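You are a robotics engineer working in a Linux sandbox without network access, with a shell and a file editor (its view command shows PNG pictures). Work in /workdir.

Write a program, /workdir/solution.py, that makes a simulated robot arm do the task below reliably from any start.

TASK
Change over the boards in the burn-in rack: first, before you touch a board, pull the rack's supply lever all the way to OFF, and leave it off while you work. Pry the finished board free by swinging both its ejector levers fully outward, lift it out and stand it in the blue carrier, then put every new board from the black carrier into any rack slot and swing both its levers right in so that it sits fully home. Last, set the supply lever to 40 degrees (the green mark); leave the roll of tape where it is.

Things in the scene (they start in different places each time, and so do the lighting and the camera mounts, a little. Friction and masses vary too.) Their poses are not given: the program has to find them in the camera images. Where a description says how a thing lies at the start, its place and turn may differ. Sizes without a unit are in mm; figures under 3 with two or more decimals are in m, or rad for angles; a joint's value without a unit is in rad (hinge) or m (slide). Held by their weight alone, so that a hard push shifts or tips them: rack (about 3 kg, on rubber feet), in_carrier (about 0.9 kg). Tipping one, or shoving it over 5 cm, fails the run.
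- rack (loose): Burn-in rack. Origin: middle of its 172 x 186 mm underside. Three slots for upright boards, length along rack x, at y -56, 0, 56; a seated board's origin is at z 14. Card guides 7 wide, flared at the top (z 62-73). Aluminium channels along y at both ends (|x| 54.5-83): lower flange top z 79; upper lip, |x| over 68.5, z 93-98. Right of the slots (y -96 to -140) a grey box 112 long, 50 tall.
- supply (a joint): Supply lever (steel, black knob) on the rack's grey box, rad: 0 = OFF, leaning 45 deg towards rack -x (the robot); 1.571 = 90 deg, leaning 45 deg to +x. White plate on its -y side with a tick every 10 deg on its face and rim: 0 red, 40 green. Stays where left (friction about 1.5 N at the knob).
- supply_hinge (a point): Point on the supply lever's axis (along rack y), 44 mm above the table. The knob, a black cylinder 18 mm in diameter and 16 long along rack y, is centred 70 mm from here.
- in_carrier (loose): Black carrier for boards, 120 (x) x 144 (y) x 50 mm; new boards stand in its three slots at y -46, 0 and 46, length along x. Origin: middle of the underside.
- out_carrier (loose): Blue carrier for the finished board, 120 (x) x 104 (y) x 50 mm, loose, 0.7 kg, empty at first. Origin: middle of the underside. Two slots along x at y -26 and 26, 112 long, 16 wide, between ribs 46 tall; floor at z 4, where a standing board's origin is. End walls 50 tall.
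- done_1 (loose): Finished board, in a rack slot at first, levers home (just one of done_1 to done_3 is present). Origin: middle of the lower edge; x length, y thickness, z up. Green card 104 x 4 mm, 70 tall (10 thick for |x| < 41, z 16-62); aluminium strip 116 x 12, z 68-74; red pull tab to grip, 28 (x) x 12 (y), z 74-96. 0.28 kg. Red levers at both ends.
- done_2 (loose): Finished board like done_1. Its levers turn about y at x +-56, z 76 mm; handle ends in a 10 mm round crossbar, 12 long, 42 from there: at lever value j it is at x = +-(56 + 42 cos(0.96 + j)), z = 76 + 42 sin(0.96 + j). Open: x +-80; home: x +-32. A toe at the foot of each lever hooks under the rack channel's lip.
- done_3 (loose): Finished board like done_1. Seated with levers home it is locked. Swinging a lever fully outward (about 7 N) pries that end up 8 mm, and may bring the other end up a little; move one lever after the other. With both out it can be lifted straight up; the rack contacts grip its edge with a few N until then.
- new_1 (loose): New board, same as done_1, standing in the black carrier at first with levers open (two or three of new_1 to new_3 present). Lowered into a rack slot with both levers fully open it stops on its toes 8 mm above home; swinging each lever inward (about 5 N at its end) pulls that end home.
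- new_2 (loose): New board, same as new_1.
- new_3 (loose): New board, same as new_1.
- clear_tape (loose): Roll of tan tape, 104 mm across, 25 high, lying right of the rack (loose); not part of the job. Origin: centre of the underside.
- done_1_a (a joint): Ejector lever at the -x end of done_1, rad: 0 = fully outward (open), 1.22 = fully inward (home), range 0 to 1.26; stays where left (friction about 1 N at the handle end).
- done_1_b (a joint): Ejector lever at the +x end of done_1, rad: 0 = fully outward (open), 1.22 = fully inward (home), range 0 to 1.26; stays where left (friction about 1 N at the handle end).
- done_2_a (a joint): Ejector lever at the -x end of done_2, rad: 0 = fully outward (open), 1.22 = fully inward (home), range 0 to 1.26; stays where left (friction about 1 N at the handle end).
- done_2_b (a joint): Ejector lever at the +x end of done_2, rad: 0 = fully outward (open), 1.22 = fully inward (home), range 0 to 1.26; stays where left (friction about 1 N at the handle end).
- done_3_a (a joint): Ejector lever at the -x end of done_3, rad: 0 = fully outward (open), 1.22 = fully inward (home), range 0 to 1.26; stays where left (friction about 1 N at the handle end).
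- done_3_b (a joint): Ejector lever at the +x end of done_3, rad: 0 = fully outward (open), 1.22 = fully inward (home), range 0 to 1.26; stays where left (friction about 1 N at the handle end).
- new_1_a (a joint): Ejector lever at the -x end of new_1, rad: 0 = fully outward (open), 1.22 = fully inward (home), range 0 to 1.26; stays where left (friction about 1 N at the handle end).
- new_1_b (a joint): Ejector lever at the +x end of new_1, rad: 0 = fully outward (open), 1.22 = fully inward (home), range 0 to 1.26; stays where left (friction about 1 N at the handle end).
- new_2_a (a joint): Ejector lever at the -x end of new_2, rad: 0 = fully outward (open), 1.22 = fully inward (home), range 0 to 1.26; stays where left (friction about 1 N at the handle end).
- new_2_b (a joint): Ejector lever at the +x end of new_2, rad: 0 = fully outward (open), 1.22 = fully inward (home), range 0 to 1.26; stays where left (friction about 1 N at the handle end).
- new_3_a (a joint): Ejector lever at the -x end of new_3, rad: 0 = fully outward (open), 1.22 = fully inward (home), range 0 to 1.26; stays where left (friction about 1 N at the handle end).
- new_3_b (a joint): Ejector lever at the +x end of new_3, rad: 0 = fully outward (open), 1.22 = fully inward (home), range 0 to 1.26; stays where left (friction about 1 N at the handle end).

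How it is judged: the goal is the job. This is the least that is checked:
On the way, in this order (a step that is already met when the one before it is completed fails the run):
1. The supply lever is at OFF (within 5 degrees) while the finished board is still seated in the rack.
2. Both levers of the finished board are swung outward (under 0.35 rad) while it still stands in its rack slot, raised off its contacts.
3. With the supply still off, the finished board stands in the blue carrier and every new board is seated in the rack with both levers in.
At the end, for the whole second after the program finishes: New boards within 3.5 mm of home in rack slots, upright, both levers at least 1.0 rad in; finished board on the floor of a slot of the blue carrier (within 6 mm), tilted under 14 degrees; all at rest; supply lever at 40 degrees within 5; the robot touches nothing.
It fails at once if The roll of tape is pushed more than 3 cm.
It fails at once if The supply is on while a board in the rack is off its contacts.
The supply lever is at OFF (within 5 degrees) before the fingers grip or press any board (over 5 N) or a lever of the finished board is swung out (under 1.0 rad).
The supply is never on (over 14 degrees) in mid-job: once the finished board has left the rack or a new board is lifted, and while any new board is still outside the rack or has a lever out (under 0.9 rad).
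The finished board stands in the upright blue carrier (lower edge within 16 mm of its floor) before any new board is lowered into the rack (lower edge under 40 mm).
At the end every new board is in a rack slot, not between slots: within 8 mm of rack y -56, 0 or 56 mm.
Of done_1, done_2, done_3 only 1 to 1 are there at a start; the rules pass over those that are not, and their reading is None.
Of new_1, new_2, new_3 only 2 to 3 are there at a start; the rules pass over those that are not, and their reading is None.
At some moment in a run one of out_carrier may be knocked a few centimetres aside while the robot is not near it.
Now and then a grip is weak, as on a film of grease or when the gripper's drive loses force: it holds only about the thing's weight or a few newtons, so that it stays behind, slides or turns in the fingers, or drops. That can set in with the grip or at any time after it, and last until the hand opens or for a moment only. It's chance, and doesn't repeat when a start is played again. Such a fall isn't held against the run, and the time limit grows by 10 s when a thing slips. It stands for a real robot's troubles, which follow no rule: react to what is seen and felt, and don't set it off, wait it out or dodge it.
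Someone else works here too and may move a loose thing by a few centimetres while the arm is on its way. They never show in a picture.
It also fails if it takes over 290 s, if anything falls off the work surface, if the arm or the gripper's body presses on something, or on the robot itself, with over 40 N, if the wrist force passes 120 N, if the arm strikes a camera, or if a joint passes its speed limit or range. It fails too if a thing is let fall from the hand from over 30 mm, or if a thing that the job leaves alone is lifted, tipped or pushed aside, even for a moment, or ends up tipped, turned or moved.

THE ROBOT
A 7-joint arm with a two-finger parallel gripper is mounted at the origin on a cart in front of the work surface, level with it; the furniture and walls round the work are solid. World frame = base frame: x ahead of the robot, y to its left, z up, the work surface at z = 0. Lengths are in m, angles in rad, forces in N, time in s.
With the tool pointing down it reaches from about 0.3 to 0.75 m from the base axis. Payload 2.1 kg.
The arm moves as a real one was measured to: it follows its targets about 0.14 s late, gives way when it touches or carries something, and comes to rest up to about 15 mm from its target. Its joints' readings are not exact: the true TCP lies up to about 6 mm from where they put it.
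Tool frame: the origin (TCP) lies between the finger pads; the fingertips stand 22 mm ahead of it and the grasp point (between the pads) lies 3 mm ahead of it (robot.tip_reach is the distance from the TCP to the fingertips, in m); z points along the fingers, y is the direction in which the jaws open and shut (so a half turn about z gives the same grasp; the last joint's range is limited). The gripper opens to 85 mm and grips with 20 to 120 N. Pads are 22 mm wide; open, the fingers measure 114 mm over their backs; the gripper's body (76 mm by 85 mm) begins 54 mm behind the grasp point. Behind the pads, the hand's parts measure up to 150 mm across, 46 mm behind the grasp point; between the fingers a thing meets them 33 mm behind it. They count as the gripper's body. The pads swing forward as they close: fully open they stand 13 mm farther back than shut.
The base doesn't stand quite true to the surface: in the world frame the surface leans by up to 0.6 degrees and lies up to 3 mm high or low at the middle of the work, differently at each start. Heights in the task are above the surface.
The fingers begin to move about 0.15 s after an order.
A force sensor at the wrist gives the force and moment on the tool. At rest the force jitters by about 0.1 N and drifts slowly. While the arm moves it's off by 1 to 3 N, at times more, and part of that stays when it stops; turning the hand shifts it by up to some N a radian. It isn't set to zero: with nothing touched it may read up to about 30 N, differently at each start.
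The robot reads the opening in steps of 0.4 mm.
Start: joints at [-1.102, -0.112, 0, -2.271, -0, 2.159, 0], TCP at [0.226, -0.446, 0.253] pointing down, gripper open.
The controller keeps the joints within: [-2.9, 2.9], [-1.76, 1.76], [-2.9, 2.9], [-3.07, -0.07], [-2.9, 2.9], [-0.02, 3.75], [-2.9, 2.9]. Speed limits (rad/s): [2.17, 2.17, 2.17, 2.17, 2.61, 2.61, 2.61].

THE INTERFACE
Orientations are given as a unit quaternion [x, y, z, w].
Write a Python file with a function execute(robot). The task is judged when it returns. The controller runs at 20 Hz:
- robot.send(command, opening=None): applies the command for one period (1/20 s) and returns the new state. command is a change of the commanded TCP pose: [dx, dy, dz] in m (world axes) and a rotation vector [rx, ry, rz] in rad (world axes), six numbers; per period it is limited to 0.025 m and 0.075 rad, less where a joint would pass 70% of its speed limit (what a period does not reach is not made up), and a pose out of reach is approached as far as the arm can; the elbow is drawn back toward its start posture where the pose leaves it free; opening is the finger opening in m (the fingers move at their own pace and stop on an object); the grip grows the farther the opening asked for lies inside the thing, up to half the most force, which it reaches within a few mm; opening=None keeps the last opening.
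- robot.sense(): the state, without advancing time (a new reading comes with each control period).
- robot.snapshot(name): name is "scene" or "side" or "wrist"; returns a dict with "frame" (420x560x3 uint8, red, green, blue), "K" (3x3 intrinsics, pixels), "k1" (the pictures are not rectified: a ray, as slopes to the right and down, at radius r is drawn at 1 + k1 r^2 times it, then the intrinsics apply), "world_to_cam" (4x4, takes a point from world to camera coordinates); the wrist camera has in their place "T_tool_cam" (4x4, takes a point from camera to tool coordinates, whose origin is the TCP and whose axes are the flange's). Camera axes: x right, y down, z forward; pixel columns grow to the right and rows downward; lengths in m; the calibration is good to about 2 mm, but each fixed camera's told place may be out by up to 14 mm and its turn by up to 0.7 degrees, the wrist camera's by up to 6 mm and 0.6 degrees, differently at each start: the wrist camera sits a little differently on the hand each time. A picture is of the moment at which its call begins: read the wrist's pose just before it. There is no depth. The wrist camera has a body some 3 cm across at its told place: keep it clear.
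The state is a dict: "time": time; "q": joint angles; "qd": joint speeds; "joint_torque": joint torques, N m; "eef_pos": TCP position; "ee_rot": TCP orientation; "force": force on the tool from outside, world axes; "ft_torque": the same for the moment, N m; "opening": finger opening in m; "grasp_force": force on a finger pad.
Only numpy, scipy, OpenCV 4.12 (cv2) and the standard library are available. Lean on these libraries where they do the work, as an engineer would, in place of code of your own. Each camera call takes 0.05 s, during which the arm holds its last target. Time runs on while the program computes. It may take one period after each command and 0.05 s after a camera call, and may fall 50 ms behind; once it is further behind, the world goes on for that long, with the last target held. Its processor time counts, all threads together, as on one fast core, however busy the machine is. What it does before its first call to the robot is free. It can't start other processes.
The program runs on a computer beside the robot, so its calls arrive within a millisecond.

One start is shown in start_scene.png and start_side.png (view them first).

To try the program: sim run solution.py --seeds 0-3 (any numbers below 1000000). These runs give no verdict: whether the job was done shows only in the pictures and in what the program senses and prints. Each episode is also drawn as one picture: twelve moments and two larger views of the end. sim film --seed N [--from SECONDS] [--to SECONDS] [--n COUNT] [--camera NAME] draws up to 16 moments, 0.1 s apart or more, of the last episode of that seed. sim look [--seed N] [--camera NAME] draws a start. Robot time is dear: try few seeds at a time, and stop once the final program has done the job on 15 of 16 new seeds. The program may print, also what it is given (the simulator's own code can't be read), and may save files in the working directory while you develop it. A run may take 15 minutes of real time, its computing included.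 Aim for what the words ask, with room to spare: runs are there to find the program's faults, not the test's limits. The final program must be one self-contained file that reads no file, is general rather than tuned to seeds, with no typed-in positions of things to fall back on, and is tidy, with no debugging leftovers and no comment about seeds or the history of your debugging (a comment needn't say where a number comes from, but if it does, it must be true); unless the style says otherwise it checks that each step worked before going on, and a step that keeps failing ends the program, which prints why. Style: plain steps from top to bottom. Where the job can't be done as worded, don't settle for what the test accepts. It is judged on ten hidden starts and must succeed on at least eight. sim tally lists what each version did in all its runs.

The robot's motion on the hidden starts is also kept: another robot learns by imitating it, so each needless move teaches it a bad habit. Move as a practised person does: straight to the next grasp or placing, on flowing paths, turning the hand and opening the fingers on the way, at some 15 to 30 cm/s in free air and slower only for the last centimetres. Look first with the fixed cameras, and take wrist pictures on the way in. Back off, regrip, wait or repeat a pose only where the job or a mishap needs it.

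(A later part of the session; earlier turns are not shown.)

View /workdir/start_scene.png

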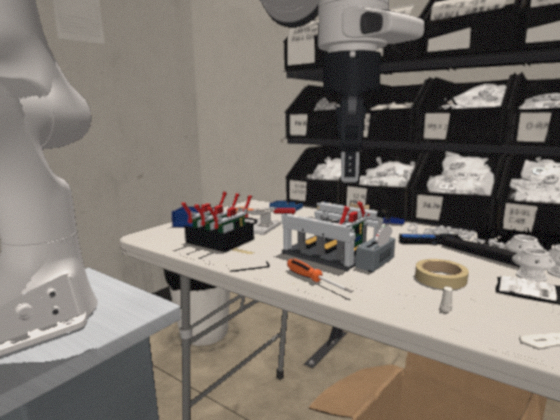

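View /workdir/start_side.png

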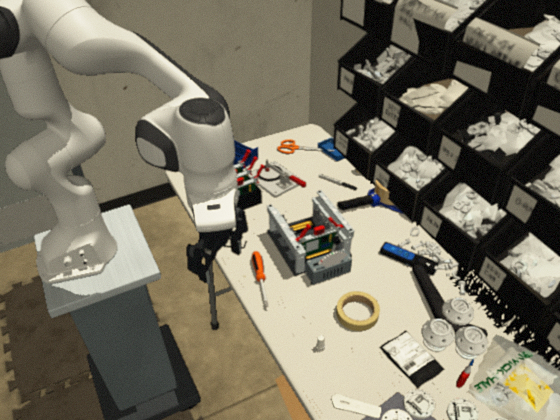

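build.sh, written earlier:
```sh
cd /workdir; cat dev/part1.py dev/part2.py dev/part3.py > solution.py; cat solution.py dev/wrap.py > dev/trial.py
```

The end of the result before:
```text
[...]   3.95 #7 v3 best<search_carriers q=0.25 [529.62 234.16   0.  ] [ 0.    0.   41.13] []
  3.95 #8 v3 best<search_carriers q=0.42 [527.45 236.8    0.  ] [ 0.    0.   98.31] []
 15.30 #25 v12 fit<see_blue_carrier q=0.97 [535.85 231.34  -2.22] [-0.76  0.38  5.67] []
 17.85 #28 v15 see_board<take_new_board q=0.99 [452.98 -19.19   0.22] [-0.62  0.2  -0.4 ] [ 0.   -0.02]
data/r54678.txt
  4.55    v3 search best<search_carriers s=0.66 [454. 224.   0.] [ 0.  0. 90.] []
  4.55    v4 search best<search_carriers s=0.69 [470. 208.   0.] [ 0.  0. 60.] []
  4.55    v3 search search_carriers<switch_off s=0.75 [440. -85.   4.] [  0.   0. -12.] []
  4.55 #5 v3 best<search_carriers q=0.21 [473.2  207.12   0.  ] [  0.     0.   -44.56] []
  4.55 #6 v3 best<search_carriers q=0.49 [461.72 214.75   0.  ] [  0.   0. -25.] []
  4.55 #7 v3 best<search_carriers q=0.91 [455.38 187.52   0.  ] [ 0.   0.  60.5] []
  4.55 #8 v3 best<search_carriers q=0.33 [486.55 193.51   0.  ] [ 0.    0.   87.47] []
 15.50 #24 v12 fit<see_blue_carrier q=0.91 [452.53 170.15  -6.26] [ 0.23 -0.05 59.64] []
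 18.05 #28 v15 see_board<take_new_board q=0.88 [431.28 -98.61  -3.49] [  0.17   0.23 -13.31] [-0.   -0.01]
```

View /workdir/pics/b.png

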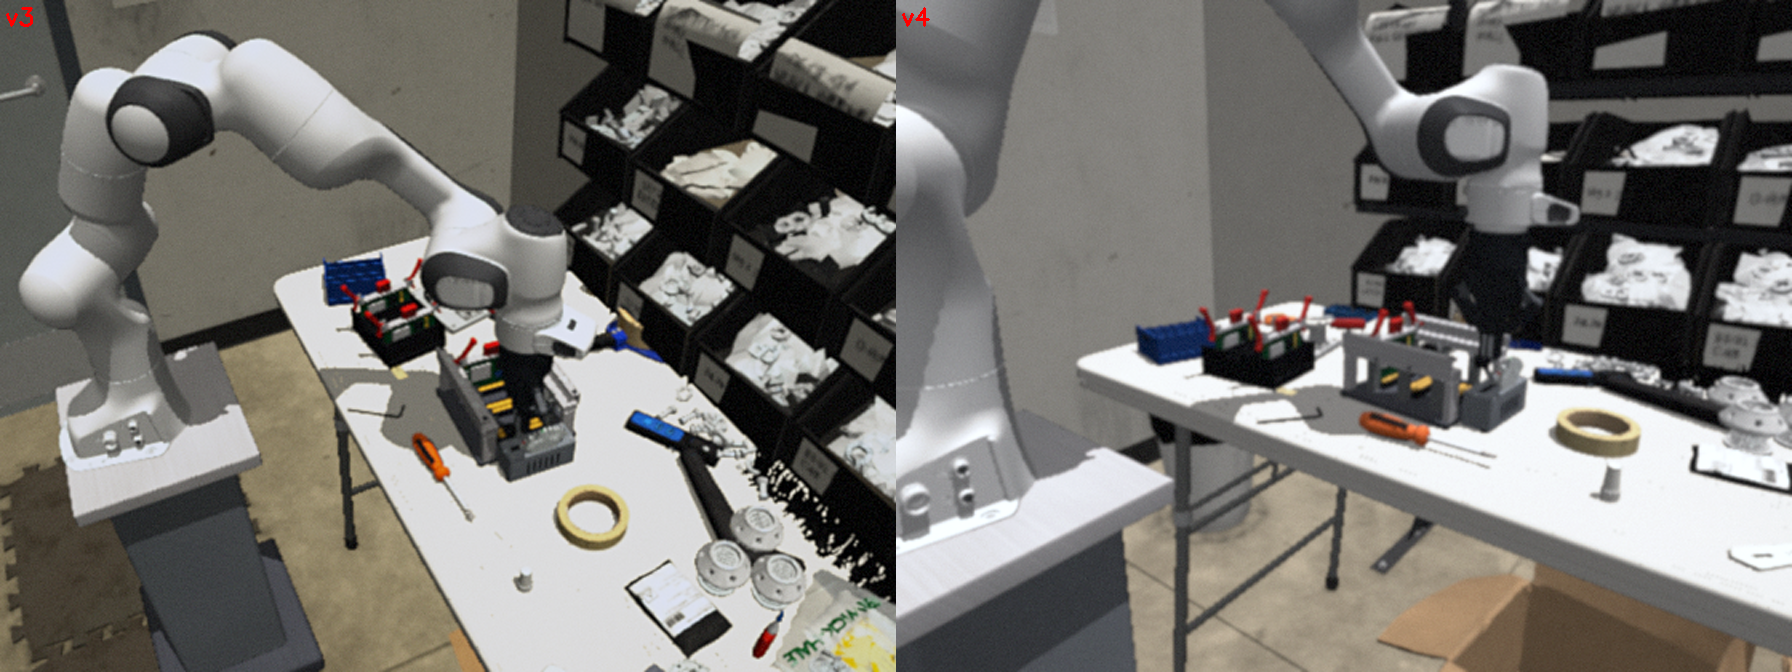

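```bash
cd /workdir; cat > /tmp/e.py <<'E'
from ed import *
cut('dev/part3.py','def search_carriers(','def see_rack','''def search_carriers(cell):
    """Rough places of the two carriers.  The low scene camera is used only where the side camera is unsure."""
    views = [cell.fixed_view("side"), cell.fixed_view("scene")]
    for view in views:
        view.hide(placed(cell.rack, [(None, grid((-85, 85), (-93, 93), (0, 130)))]))

    def search(marks, height, yaws, resolution):
        found = []
        for view in views:
            found.append(view.search(marks, (*TABLE_MIDDLE, height * MM), TABLE_SPAN, yaws, resolution))
            if found[-1][1] > 0.55:
                break
        pose, score = best(found)
        if score < 0.35:
            raise Failure("the fixed cameras do not find both carriers")
        return np.r_[pose[:2], cell.rack[2], 0, 0, 0]

    cell.black = search(board_marks(0), CARRIER_FLOOR_Z, FACING_YAWS, 5 * MM)
    cell.blue = search(BLUE_MARKS, 0, np.radians(np.arange(0, 180, 30)), 8 * MM)
    turned, quality = best(views[0].fit(lambda x: placed(x, BLUE_CARRIER), np.r_[cell.blue[:5], yaw],
                                        [15 * MM, 15 * MM, 0, 0, 0, 0.4], (6, 4, 3, 2))
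                           for yaw in np.radians((-45, 0, 45, 90)))
    if quality > 0.5:
        cell.blue = with_heading(turned, 0.0)


''')
sub('dev/part3.py',[
('''    if quality < 0.55:
        raise Dropped
    if 0 <''','''    if quality < 0.55:    # not made out: the fingers tell whether it is still there
        if cell.arm.state["grasp_force"] < 2:
            raise Dropped
        state = cell.held
    if 0 <'''),
('''"""Push the supply knob along its arc from one angle to another."""''','''"""Push the supply knob along its arc from one angle to another; an end below 0 means onto the OFF stop."""'''),
('def switch_off(cell, angle):\n','def switch_off(cell, angle):\n    """Pull the supply lever to OFF, and look for the carriers while the arm is out of their way."""\n'),
('def lower_into_blue_carrier(cell, slot):\n','def lower_into_blue_carrier(cell, slot):\n    """Lower the held board onto the floor of a slot, following the carrier if it has been moved."""\n'),
('def stand_in_blue_carrier(cell):\n','def stand_in_blue_carrier(cell):\n    """Stand the held board in the blue carrier, let go, and check on the way up that it stands there."""\n'),
('def set_supply(cell):\n','def set_supply(cell):\n    """Push the supply lever to the green mark and withdraw the hand."""\n'),
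('''        waiting = 2
''','''        waiting = FEWEST_NEW_BOARDS
'''),
('TRIES = 3\n','TRIES = 3\nFEWEST_NEW_BOARDS = 2\n'),
('''        set_supply(cell)
''','''        set_supply(cell)
        print(f"Done: {len(cell.slots)} new boards are locked in and the supply is at the green mark")
'''),
])
sub('dev/part1.py',[('''        best = np.arange(len(point)), merit.argmax(1)
        fraction = 0.5 * (before - after)[best] / np.minimum((before - 2 * here + after)[best], -1e-6)
        return np.where(merit[best] > 0, steps[2:-2][best[1]] + fraction, np.nan)''','''        peak = np.arange(len(point)), merit.argmax(1)
        fraction = 0.5 * (before - after)[peak] / np.minimum((before - 2 * here + after)[peak], -1e-6)
        return np.where(merit[peak] > 0, steps[2:-2][peak[1]] + fraction, np.nan)''')])
sub('dev/part2.py',[("# Link lengths (a, d, alpha in quarter turns), gains and dry friction of the arm's own servo.","# A model of the arm: its links (a, d, alpha in quarter turns), its servo's gains and its dry friction."),
('''        duration = max(1.875 * length / speed, np.sqrt(5.8 * length / ACCELERATION), 1.875 * turn / 1.2, np.sqrt(turn), 0.45)''',
'''        duration = max(1.875 * length / speed, np.sqrt(5.8 * length / ACCELERATION),
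                       1.875 * turn / TURN_SPEED, np.sqrt(turn), 0.45)'''),
('ACCELERATION = 0.6\n','ACCELERATION, TURN_SPEED = 0.6, 1.2\n')])
E
PYTHONPATH=dev python3 /tmp/e.py; sh dev/build.sh; awk 'length>120' solution.py; python3 -m pyflakes solution.py 2>&1 | head; 
cat > dev/t_car.py <<'E'
import sys,pickle,glob,os;sys.path.insert(0,'/workdir')
from solution import *
class C: pass
for fn in sorted(glob.glob('data/r*.pkl'),key=os.path.getmtime):
    L=pickle.load(open(fn,'rb'))
    B=[f for f in L['fits'] if 'see_blue' in f[3] and f[5]>.8]
    if not B or 'world_to_cam' not in L['views'][3][0]: continue
    c=C();c.rack=[f[4] for f in L['fits'] if 'see_rack' in f[3]][0]
    c.fixed_view=lambda n:View(*L['views'][3+(n=='scene')][:2])
    search_carriers(c);b=B[0][4]
    print(fn,((c.blue-b)[:2]*1e3).round(),round((np.degrees(c.blue[5]-b[5])+90)%180-90),(c.black[:2]*1e3).round())
E
python3 dev/t_car.py
```

```text
data/r21729.pkl [-9.  7.] -1 [440.  30.]
data/r20337.pkl [ 19. -32.] 4 [445. -85.]
data/r79550.pkl [9. 9.] 31 [450. -55.]
data/r78015.pkl [15. 29.] 0 [460.  80.]
data/r0.pkl [ 16. -17.] 2 [485. -65.]
data/r51353.pkl [-8. 20.] -2 [455. -45.]
data/r46418.pkl [-8.  3.] 2 [445.   5.]
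data/r52992.pkl [ 2. 38.] 0 [450. -30.]
data/r37531.pkl [  3. -20.] 1 [450. -60.]
data/r10878.pkl [-23.  20.] 55 [430. -40.]
data/r93747.pkl [-14.  15.] -3 [440. -10.]
data/r54678.pkl [ 5. 17.] 1 [440. -85.]
data/r59877.pkl [-11.  -4.] -2 [445. -25.]
data/r41229.pkl [-0. 29.] 0 [440. -50.]
data/r87166.pkl [15. 39.] -1 [435.  35.]
data/r10556.pkl [-9.  0.] 3 [430.  45.]
data/r39393.pkl [-14.  -2.] 6 [460. -65.]
data/r93634.pkl [ 0. 33.] 0 [475. -55.]
data/r19127.pkl [-42. -24.] 2 [455. -20.]
data/r65281.pkl [ 15. -30.] 4 [445. -30.]
data/r26541.pkl [14. 66.] -37 [450.   0.]
data/r51811.pkl [-42. -21.] 0 [435.  30.]
data/r92598.pkl [-0.  9.] 4 [445. -60.]
data/r36955.pkl [29. 14.] -2 [450. -50.]
data/r23544.pkl [13. 25.] -2 [480. -45.]
data/r84859.pkl [-5.  6.] -3 [445. -35.]
data/r77252.pkl [-13.  14.] 17 [450.  30.]
```

```bash
cd /workdir; md5sum solution.py; sim run solution.py --seeds 100-103
```

```text
5799ec07a1e1e721f73f8c0beeb2345d  solution.py
seed 100: ran (48.85 s)
  peaks (forces smoothed over 0.04 s; joint_speed as a share of its limit): {'wrist_N': 12.94, 'joint_speed': 0.54}; upsets: ['out_carrier knocked at 19.9 s']
  printed:
    Done: 2 new boards are locked in and the supply is at the green mark
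seed 101: ran (64.4 s)
  peaks (forces smoothed over 0.04 s; joint_speed as a share of its limit): {'wrist_N': 11.93, 'joint_speed': 0.59}; upsets: ['out_carrier knocked at 33.3 s']
  printed:
    Done: 3 new boards are locked in and the supply is at the green mark
seed 102: ran (64.25 s)
  peaks (forces smoothed over 0.04 s; joint_speed as a share of its limit): {'wrist_N': 12.2, 'joint_speed': 0.66}; upsets: ['out_carrier was moved 26 mm at 14.3 s', 'out_carrier knocked at 56.9 s']
  printed:
    Done: 3 new boards are locked in and the supply is at the green mark
seed 103: ran (62.4 s)
  peaks (forces smoothed over 0.04 s; joint_speed as a share of its limit): {'wrist_N': 11.27, 'joint_speed': 0.47}; upsets: ['out_carrier was moved 18 mm at 13.7 s', 'out_carrier knocked at 36.4 s']
  printed:
    Done: 3 new boards are locked in and the supply is at the green mark
seed 100 drawn, picture: /workdir/pics/film_70_100.png
seed 101 drawn, picture: /workdir/pics/film_70_101.png
seed 102 drawn, picture: /workdir/pics/film_70_102.png
seed 103 drawn, picture: /workdir/pics/film_70_103.png
4 run
```

View /workdir/pics/film_70_100.png

```bash
cd /workdir; python3 -c "
import cv2;print(cv2.imread('pics/film_70_100.png').shape)"
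```

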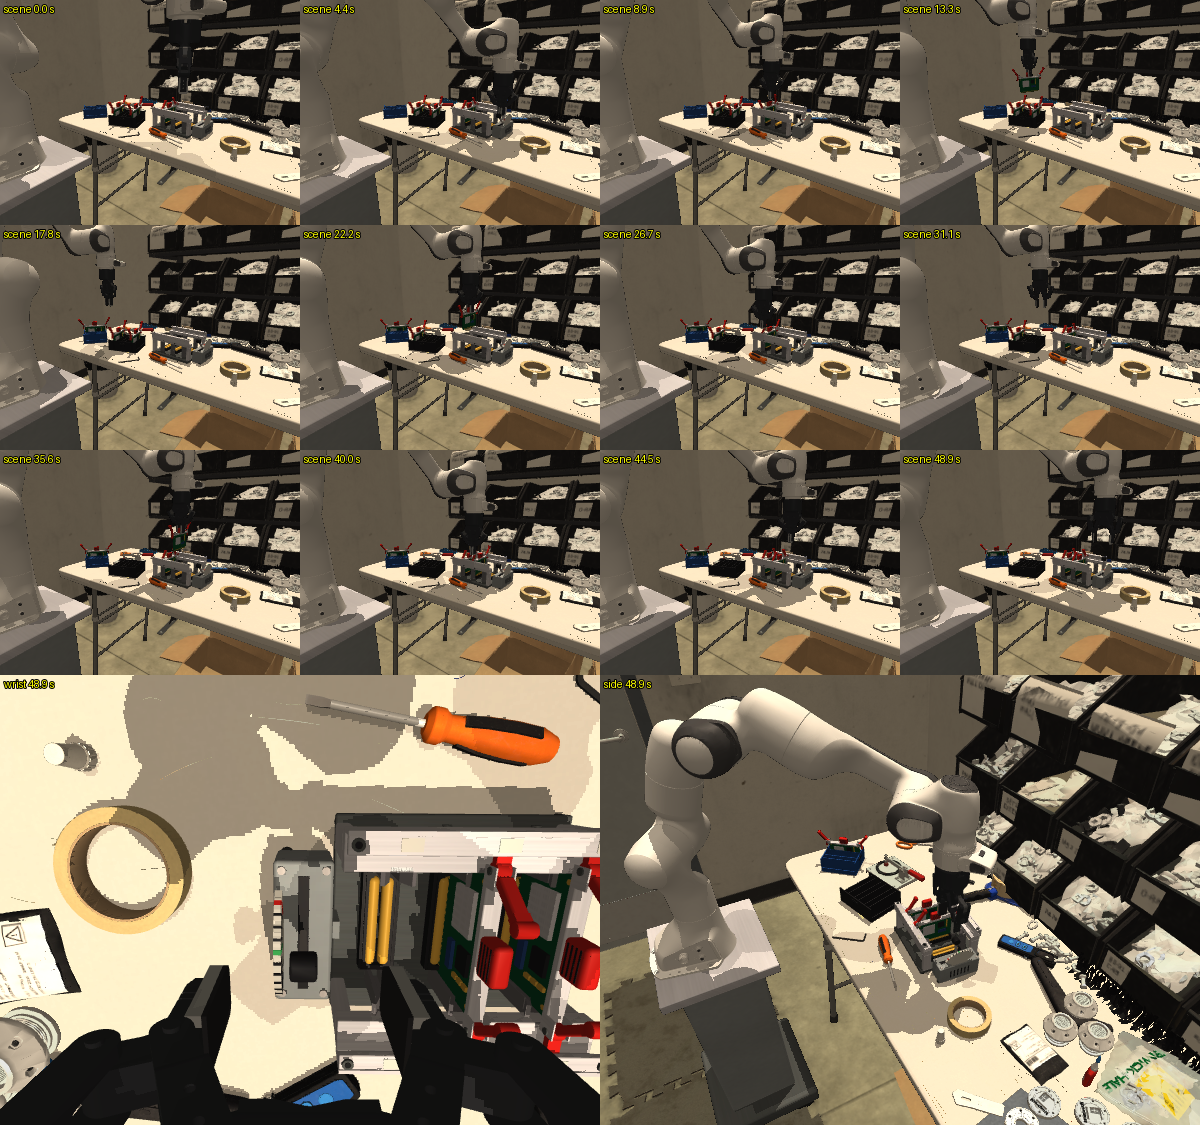

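```text
(1125, 1200, 3)
```

```bash
cd /workdir; sim run solution.py --seeds 104-107 | grep -v 'printed'
cat > dev/ends.py <<'E'
import sys,glob,cv2,numpy as np,os
rows=[]
for s in sys.argv[1:]:
    im=cv2.imread(max(glob.glob(f'pics/film_*_{s}.png'),key=os.path.getmtime))[675:]
    w=im[:,:600];sd=cv2.resize(im[100:340,730:1050],(600,450),interpolation=cv2.INTER_CUBIC)
    r=np.hstack([w,sd]);cv2.putText(r,s,(10,50),0,1,(0,0,255),2);rows.append(cv2.resize(r,None,fx=.8,fy=.8,interpolation=cv2.INTER_AREA))
if len(rows)%2:rows.append(rows[0]*0)
cv2.imwrite('pics/ends.png',np.vstack([np.hstack(rows[i:i+2]) for i in range(0,len(rows),2)]))
E
python3 dev/ends.py 100 101 102 103 104 105 106 107
```

View /workdir/pics/ends.png

```text
seed 104: ran (49.7 s)
  peaks (forces smoothed over 0.04 s; joint_speed as a share of its limit): {'wrist_N': 11.98, 'joint_speed': 0.5}; upsets: ['out_carrier knocked at 30.7 s']
    Done: 2 new boards are locked in and the supply is at the green mark
seed 105: ran (63.45 s)
  peaks (forces smoothed over 0.04 s; joint_speed as a share of its limit): {'wrist_N': 11.02, 'joint_speed': 0.43}; upsets: ['out_carrier was moved 29 mm at 15.1 s', 'out_carrier knocked at 48.8 s']
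    Done: 3 new boards are locked in and the supply is at the green mark
seed 106: ran (62.4 s)
  peaks (forces smoothed over 0.04 s; joint_speed as a share of its limit): {'wrist_N': 11.33, 'joint_speed': 0.43}; upsets: ['out_carrier knocked at 54.1 s']
    Done: 3 new boards are locked in and the supply is at the green mark
seed 107: ran (49.15 s)
  peaks (forces smoothed over 0.04 s; joint_speed as a share of its limit): {'wrist_N': 13.49, 'joint_speed': 0.39}; upsets: ['out_carrier knocked at 19.5 s']
    Done: 2 new boards are locked in and the supply is at the green mark
seed 104 drawn, picture: /workdir/pics/film_74_104.png
seed 105 drawn, picture: /workdir/pics/film_74_105.png
seed 106 drawn, picture: /workdir/pics/film_74_106.png
seed 107 drawn, picture: /workdir/pics/film_74_107.png
4 run
```

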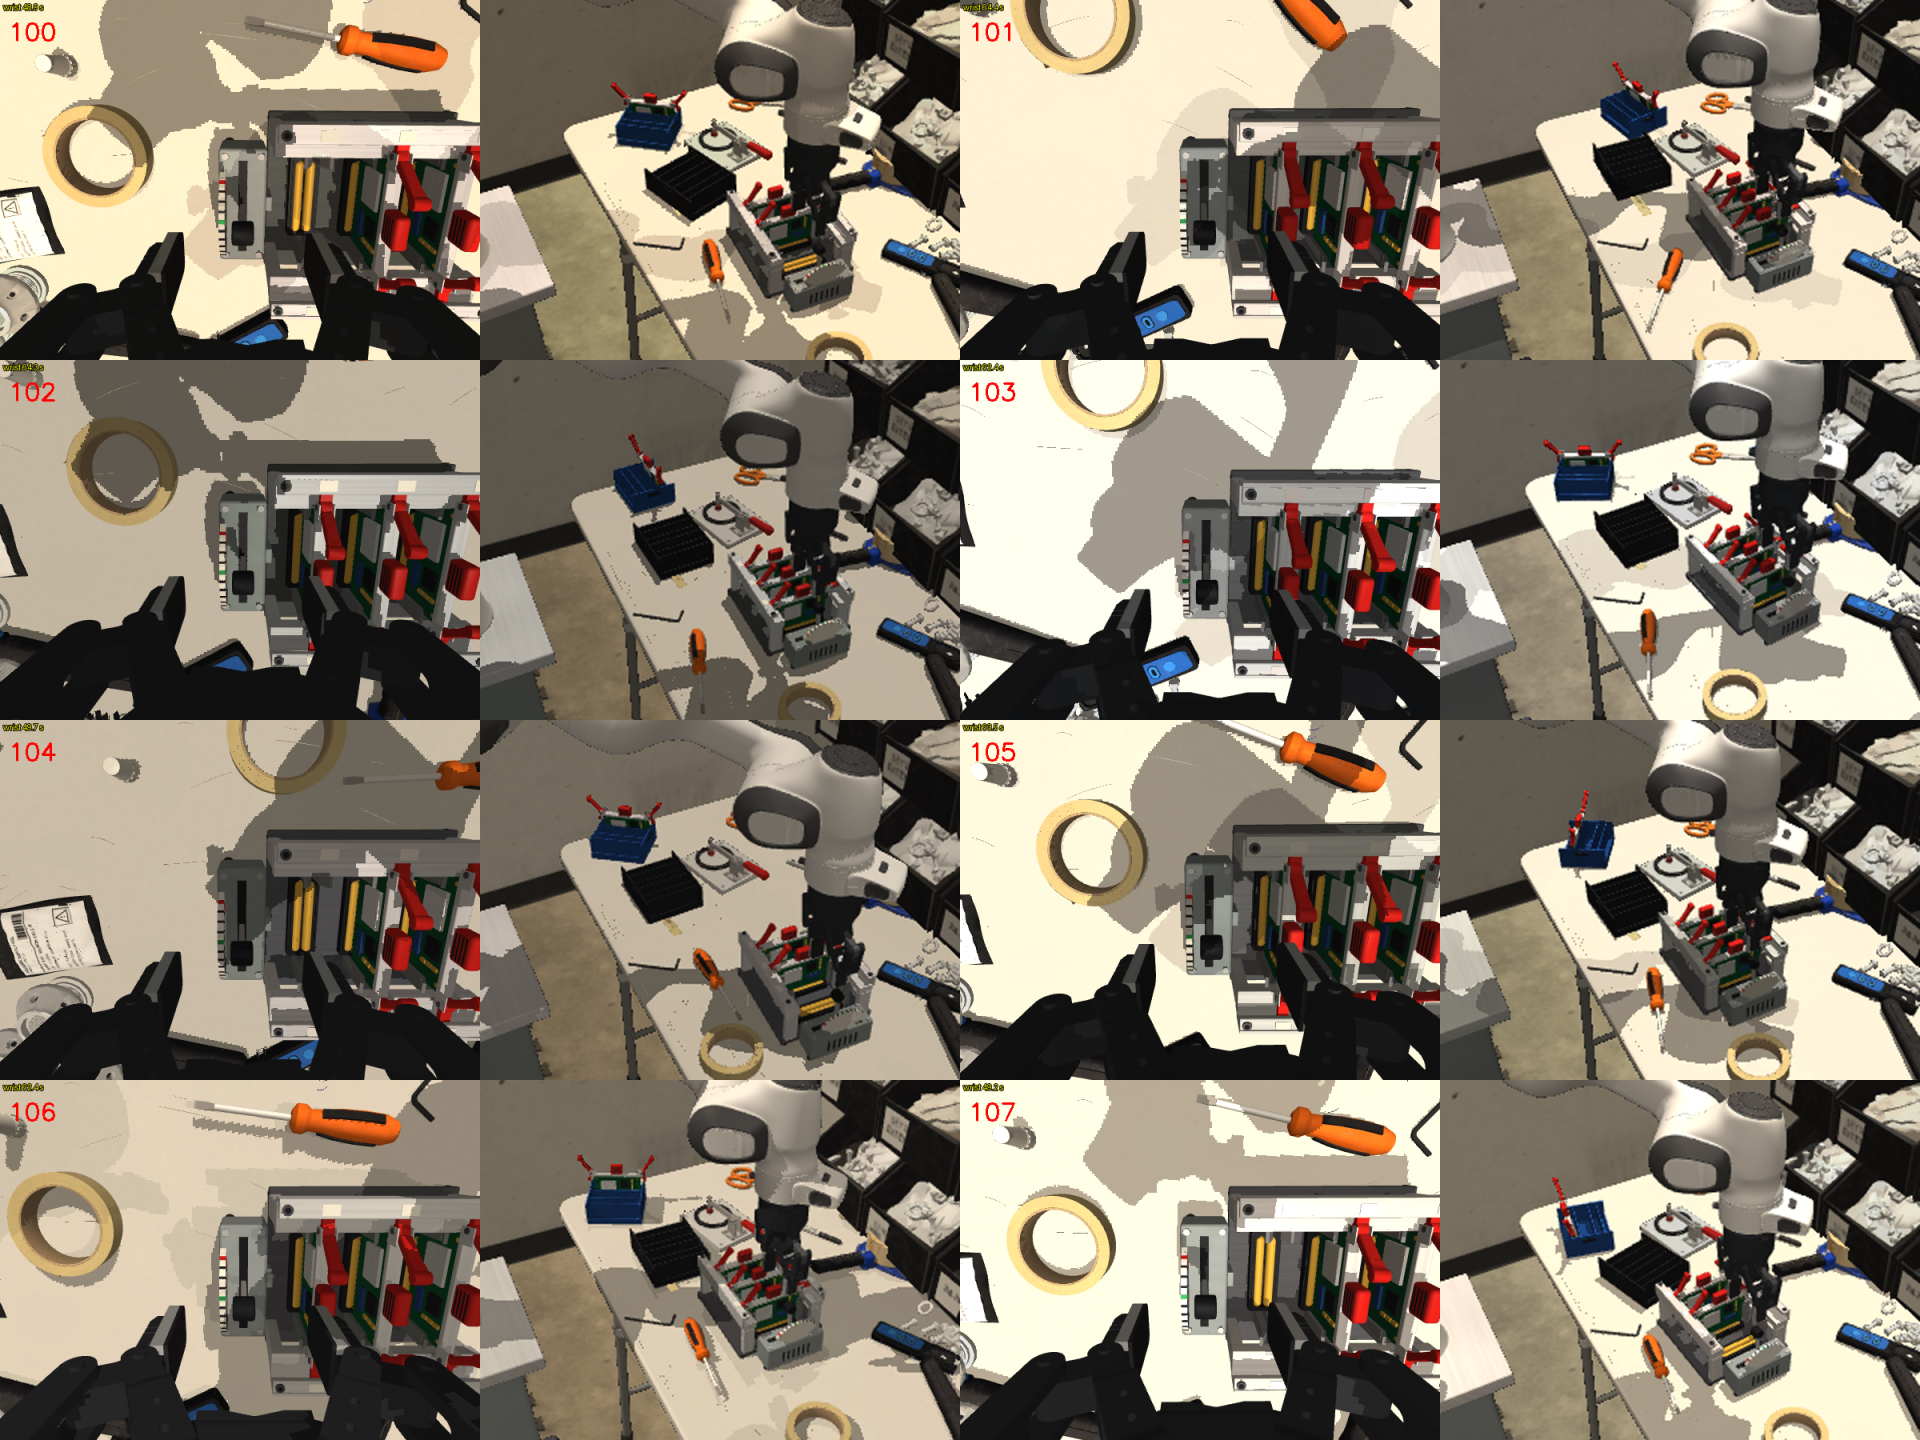

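```bash
cd /workdir; sim run solution.py --seeds 108-111 | grep -v -E 'printed|drawn'
```

```text
seed 108: ran (50.5 s)
  peaks (forces smoothed over 0.04 s; joint_speed as a share of its limit): {'wrist_N': 10.85, 'joint_speed': 0.46}; upsets: ['out_carrier was moved 27 mm at 14.4 s', 'out_carrier knocked at 36.6 s']
    Done: 2 new boards are locked in and the supply is at the green mark
seed 109: ran (65.35 s)
  peaks (forces smoothed over 0.04 s; joint_speed as a share of its limit): {'wrist_N': 12.8, 'joint_speed': 0.58}
    Done: 3 new boards are locked in and the supply is at the green mark
seed 110: ran (67.25 s)
  peaks (forces smoothed over 0.04 s; joint_speed as a share of its limit): {'wrist_N': 12.58, 'joint_speed': 0.39}; upsets: ['out_carrier knocked at 42.2 s']
    Done: 3 new boards are locked in and the supply is at the green mark
seed 111: ran (62.1 s)
  peaks (forces smoothed over 0.04 s; joint_speed as a share of its limit): {'wrist_N': 12.42, 'joint_speed': 0.47}; upsets: ['out_carrier knocked at 25.2 s']
    Done: 3 new boards are locked in and the supply is at the green mark
4 run
```

```bash
cd /workdir; sim run solution.py --seeds 112-115 | grep -v -E 'printed|drawn'; python3 dev/ends.py 108 109 110 111 112 113 114 115
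```

View /workdir/pics/ends.png

```text
seed 112: ran (62.9 s)
  peaks (forces smoothed over 0.04 s; joint_speed as a share of its limit): {'wrist_N': 11.6, 'joint_speed': 0.61}; upsets: ['out_carrier knocked at 34.1 s']
    Done: 3 new boards are locked in and the supply is at the green mark
seed 113: ran (52.0 s)
  peaks (forces smoothed over 0.04 s; joint_speed as a share of its limit): {'wrist_N': 11.34, 'joint_speed': 0.43}
    Done: 2 new boards are locked in and the supply is at the green mark
seed 114: ran (52.45 s)
  peaks (forces smoothed over 0.04 s; joint_speed as a share of its limit): {'wrist_N': 10.96, 'joint_speed': 0.38}
    Done: 2 new boards are locked in and the supply is at the green mark
seed 115: ran (63.65 s)
  peaks (forces smoothed over 0.04 s; joint_speed as a share of its limit): {'wrist_N': 12.58, 'joint_speed': 0.39}; upsets: ['out_carrier knocked at 9.4 s']
    Done: 3 new boards are locked in and the supply is at the green mark
4 run
```

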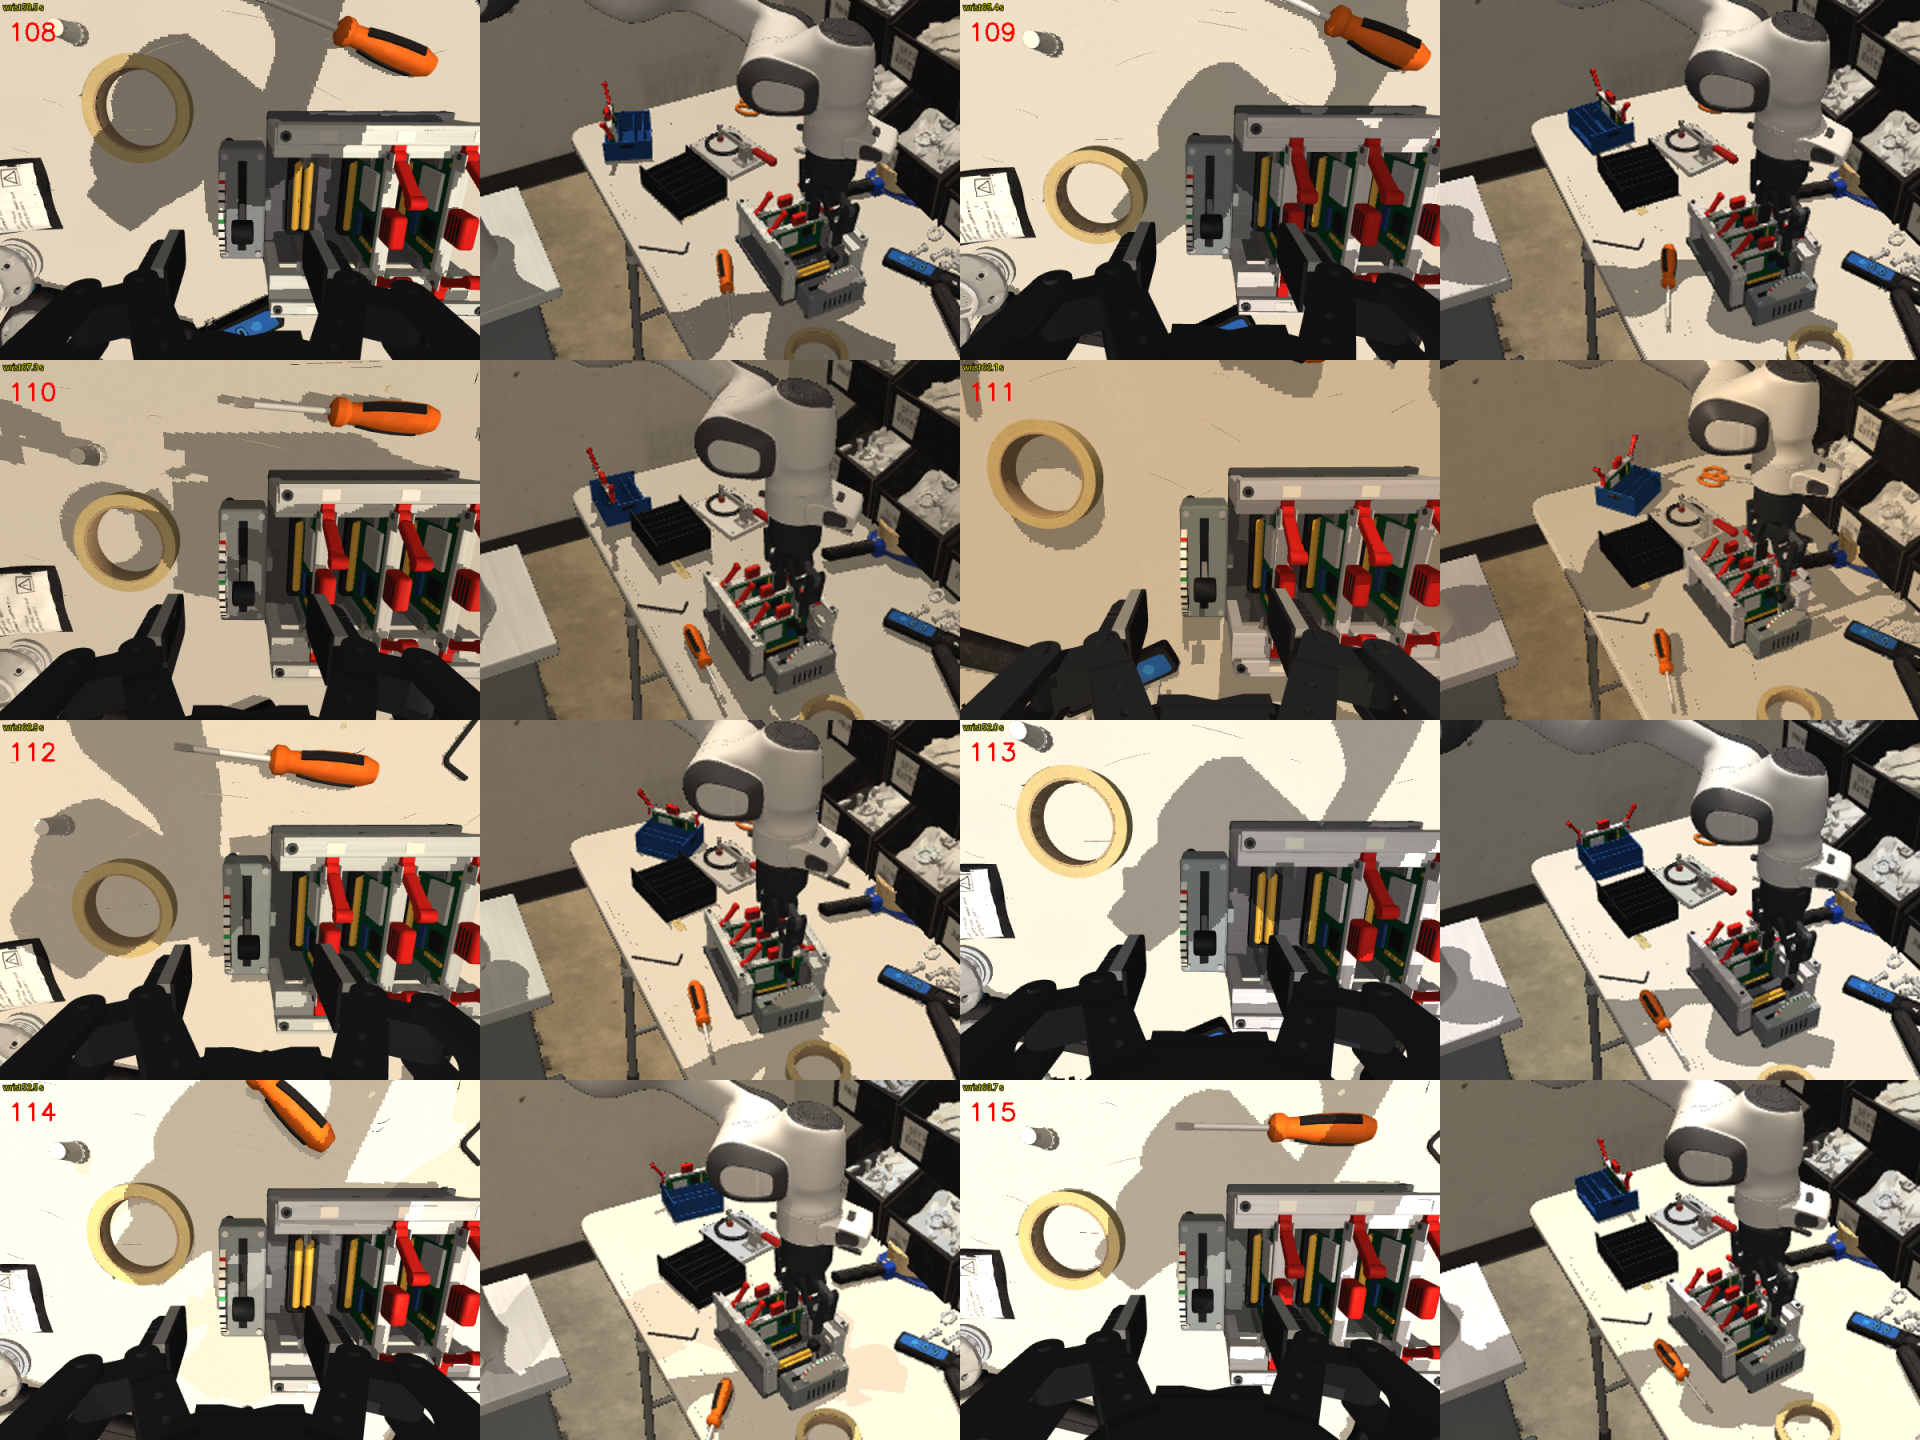

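```bash
cd /workdir; sim tally | tail -25 | cut -c1-220; md5sum solution.py; grep -n -i -E 'seed|debug|open\(|import ' solution.py; for s in 110 113 114; do sim film --seed $s --from 9 --to 24 --n 16 --camera wrist; done
```

```text
versions 1-3: 14 runs
version 4, dev/probe2.py: 12 runs, on seeds 0-11; peak wrist force 0 N, highest fall 0 mm, largest shift of a thing to be left alone 0 mm
version 5, dev/probe3.py: 4 runs, on seeds 1-4; peak wrist force 1 N, highest fall 0 mm, largest shift of a thing to be left alone 0 mm
version 6, dev/trial.py: 1 runs, on seeds 0; peak wrist force 18 N, highest fall 1 mm, largest shift of a thing to be left alone 0 mm
version 7, dev/probe4.py: 1 runs, on seeds 0; peak wrist force 2 N, highest fall 0 mm, largest shift of a thing to be left alone 0 mm
version 8, dev/trial.py: 1 runs, on seeds 0; peak wrist force 11 N, highest fall 0 mm, largest shift of a thing to be left alone 0 mm
version 9, dev/trial.py: 4 runs, on seeds 0-3; peak wrist force 14 N, highest fall 0 mm, largest shift of a thing to be left alone 0 mm
version 10, dev/trial.py: 8 runs, on seeds 4-11; peak wrist force 22 N, highest fall 1 mm, largest shift of a thing to be left alone 0 mm
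version 11, dev/trial.py: 4 runs, on seeds 5,9,11-12; peak wrist force 18 N, highest fall 0 mm, largest shift of a thing to be left alone 0 mm
version 12, dev/trial.py: 8 runs, on seeds 5,13-19; peak wrist force 22 N, highest fall 13 mm, largest shift of a thing to be left alone 0 mm
version 13, dev/trial.py: 8 runs, on seeds 15,20-26; peak wrist force 13 N, highest fall 0 mm, largest shift of a thing to be left alone 0 mm
version 14, dev/f1.py: 1 runs, on seeds 21; peak wrist force 13 N, highest fall 48 mm, largest shift of a thing to be left alone 0 mm
version 15, solution.py as it stands: 16 runs, on seeds 100-115; peak wrist force 14 N, highest fall 10 mm, largest shift of a thing to be left alone 0 mm
5799ec07a1e1e721f73f8c0beeb2345d  solution.py
11:import itertools
13:import cv2
14:import numpy as np
15:from scipy.interpolate import make_interp_spline
16:from scipy.spatial.transform import Rotation
picture: /workdir/pics/part_0_110.png
picture: /workdir/pics/part_1_113.png
picture: /workdir/pics/part_2_114.png
```

View /workdir/pics/part_0_110.png

View /workdir/pics/part_1_113.png

View /workdir/pics/part_2_114.png

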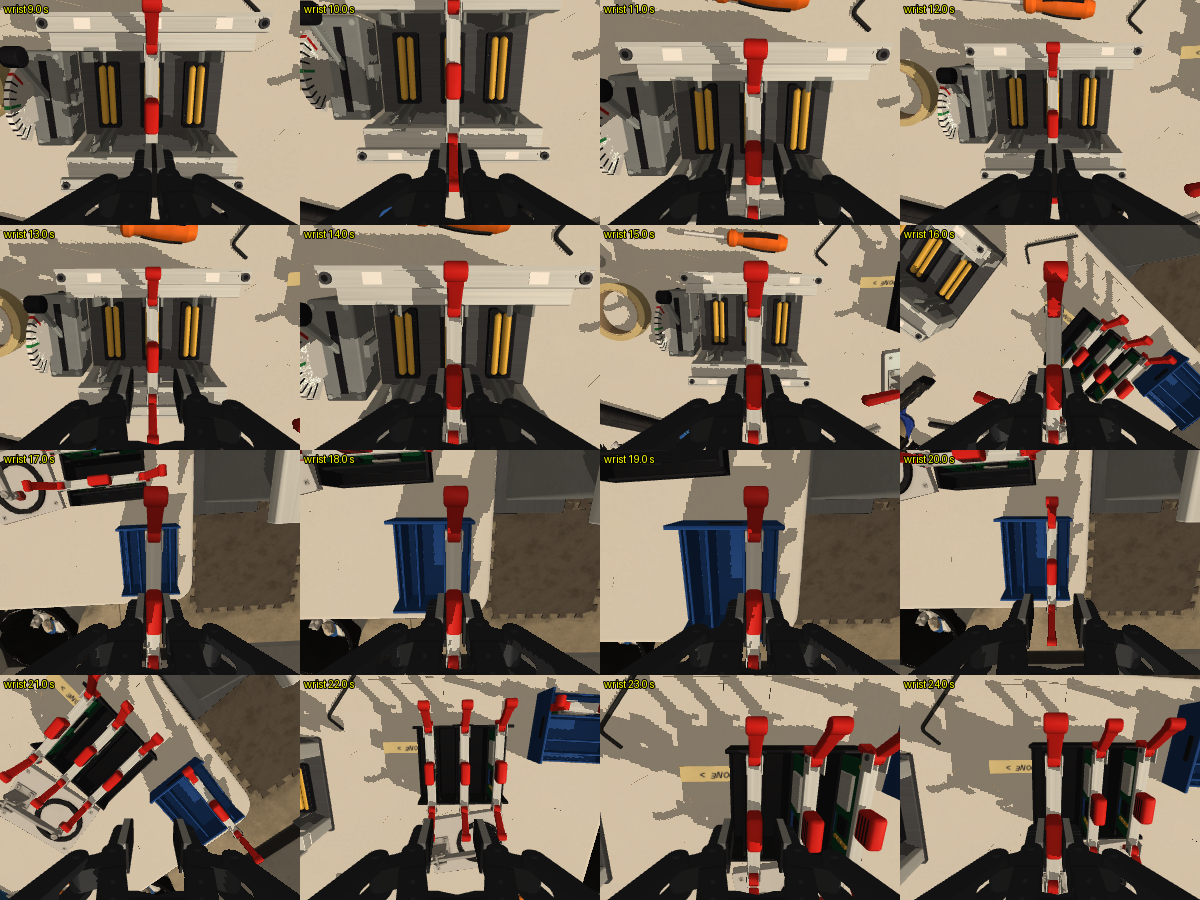

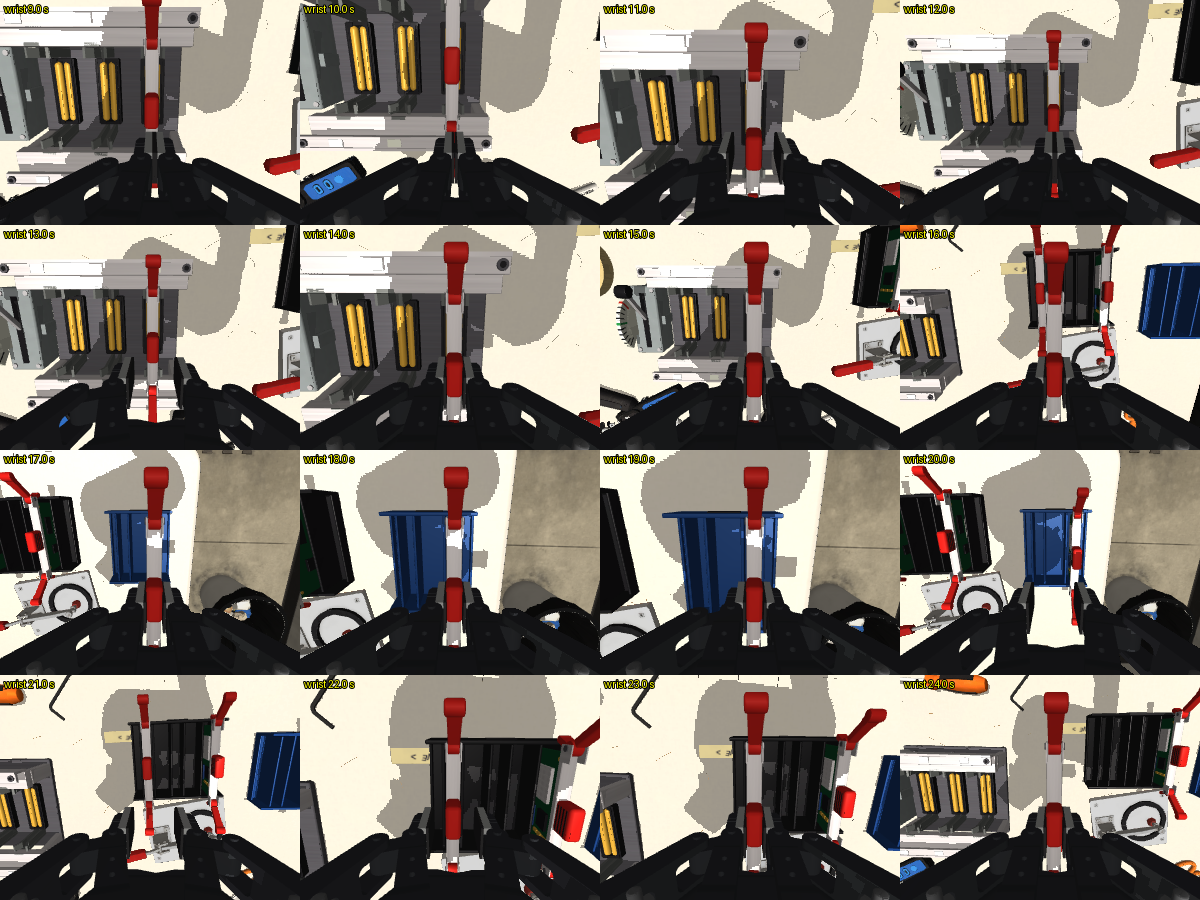

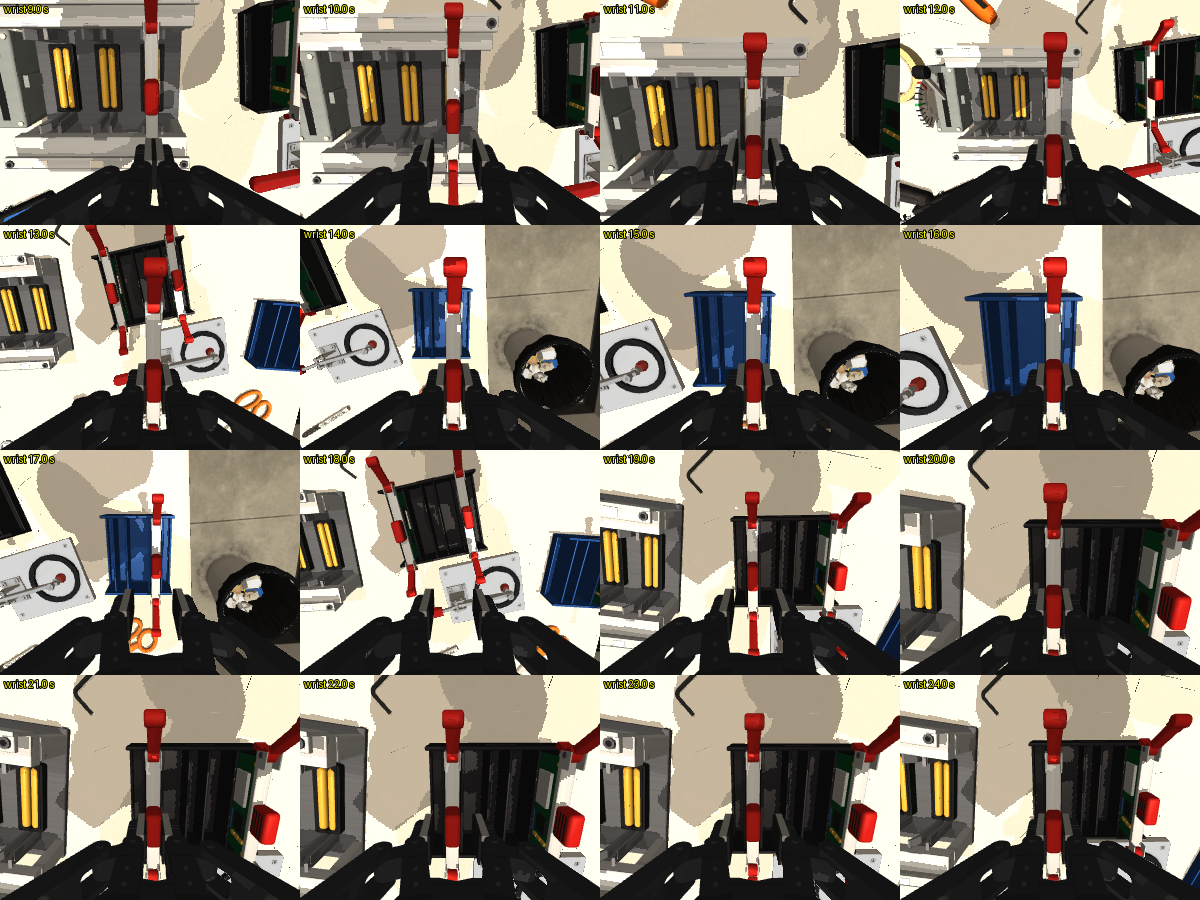

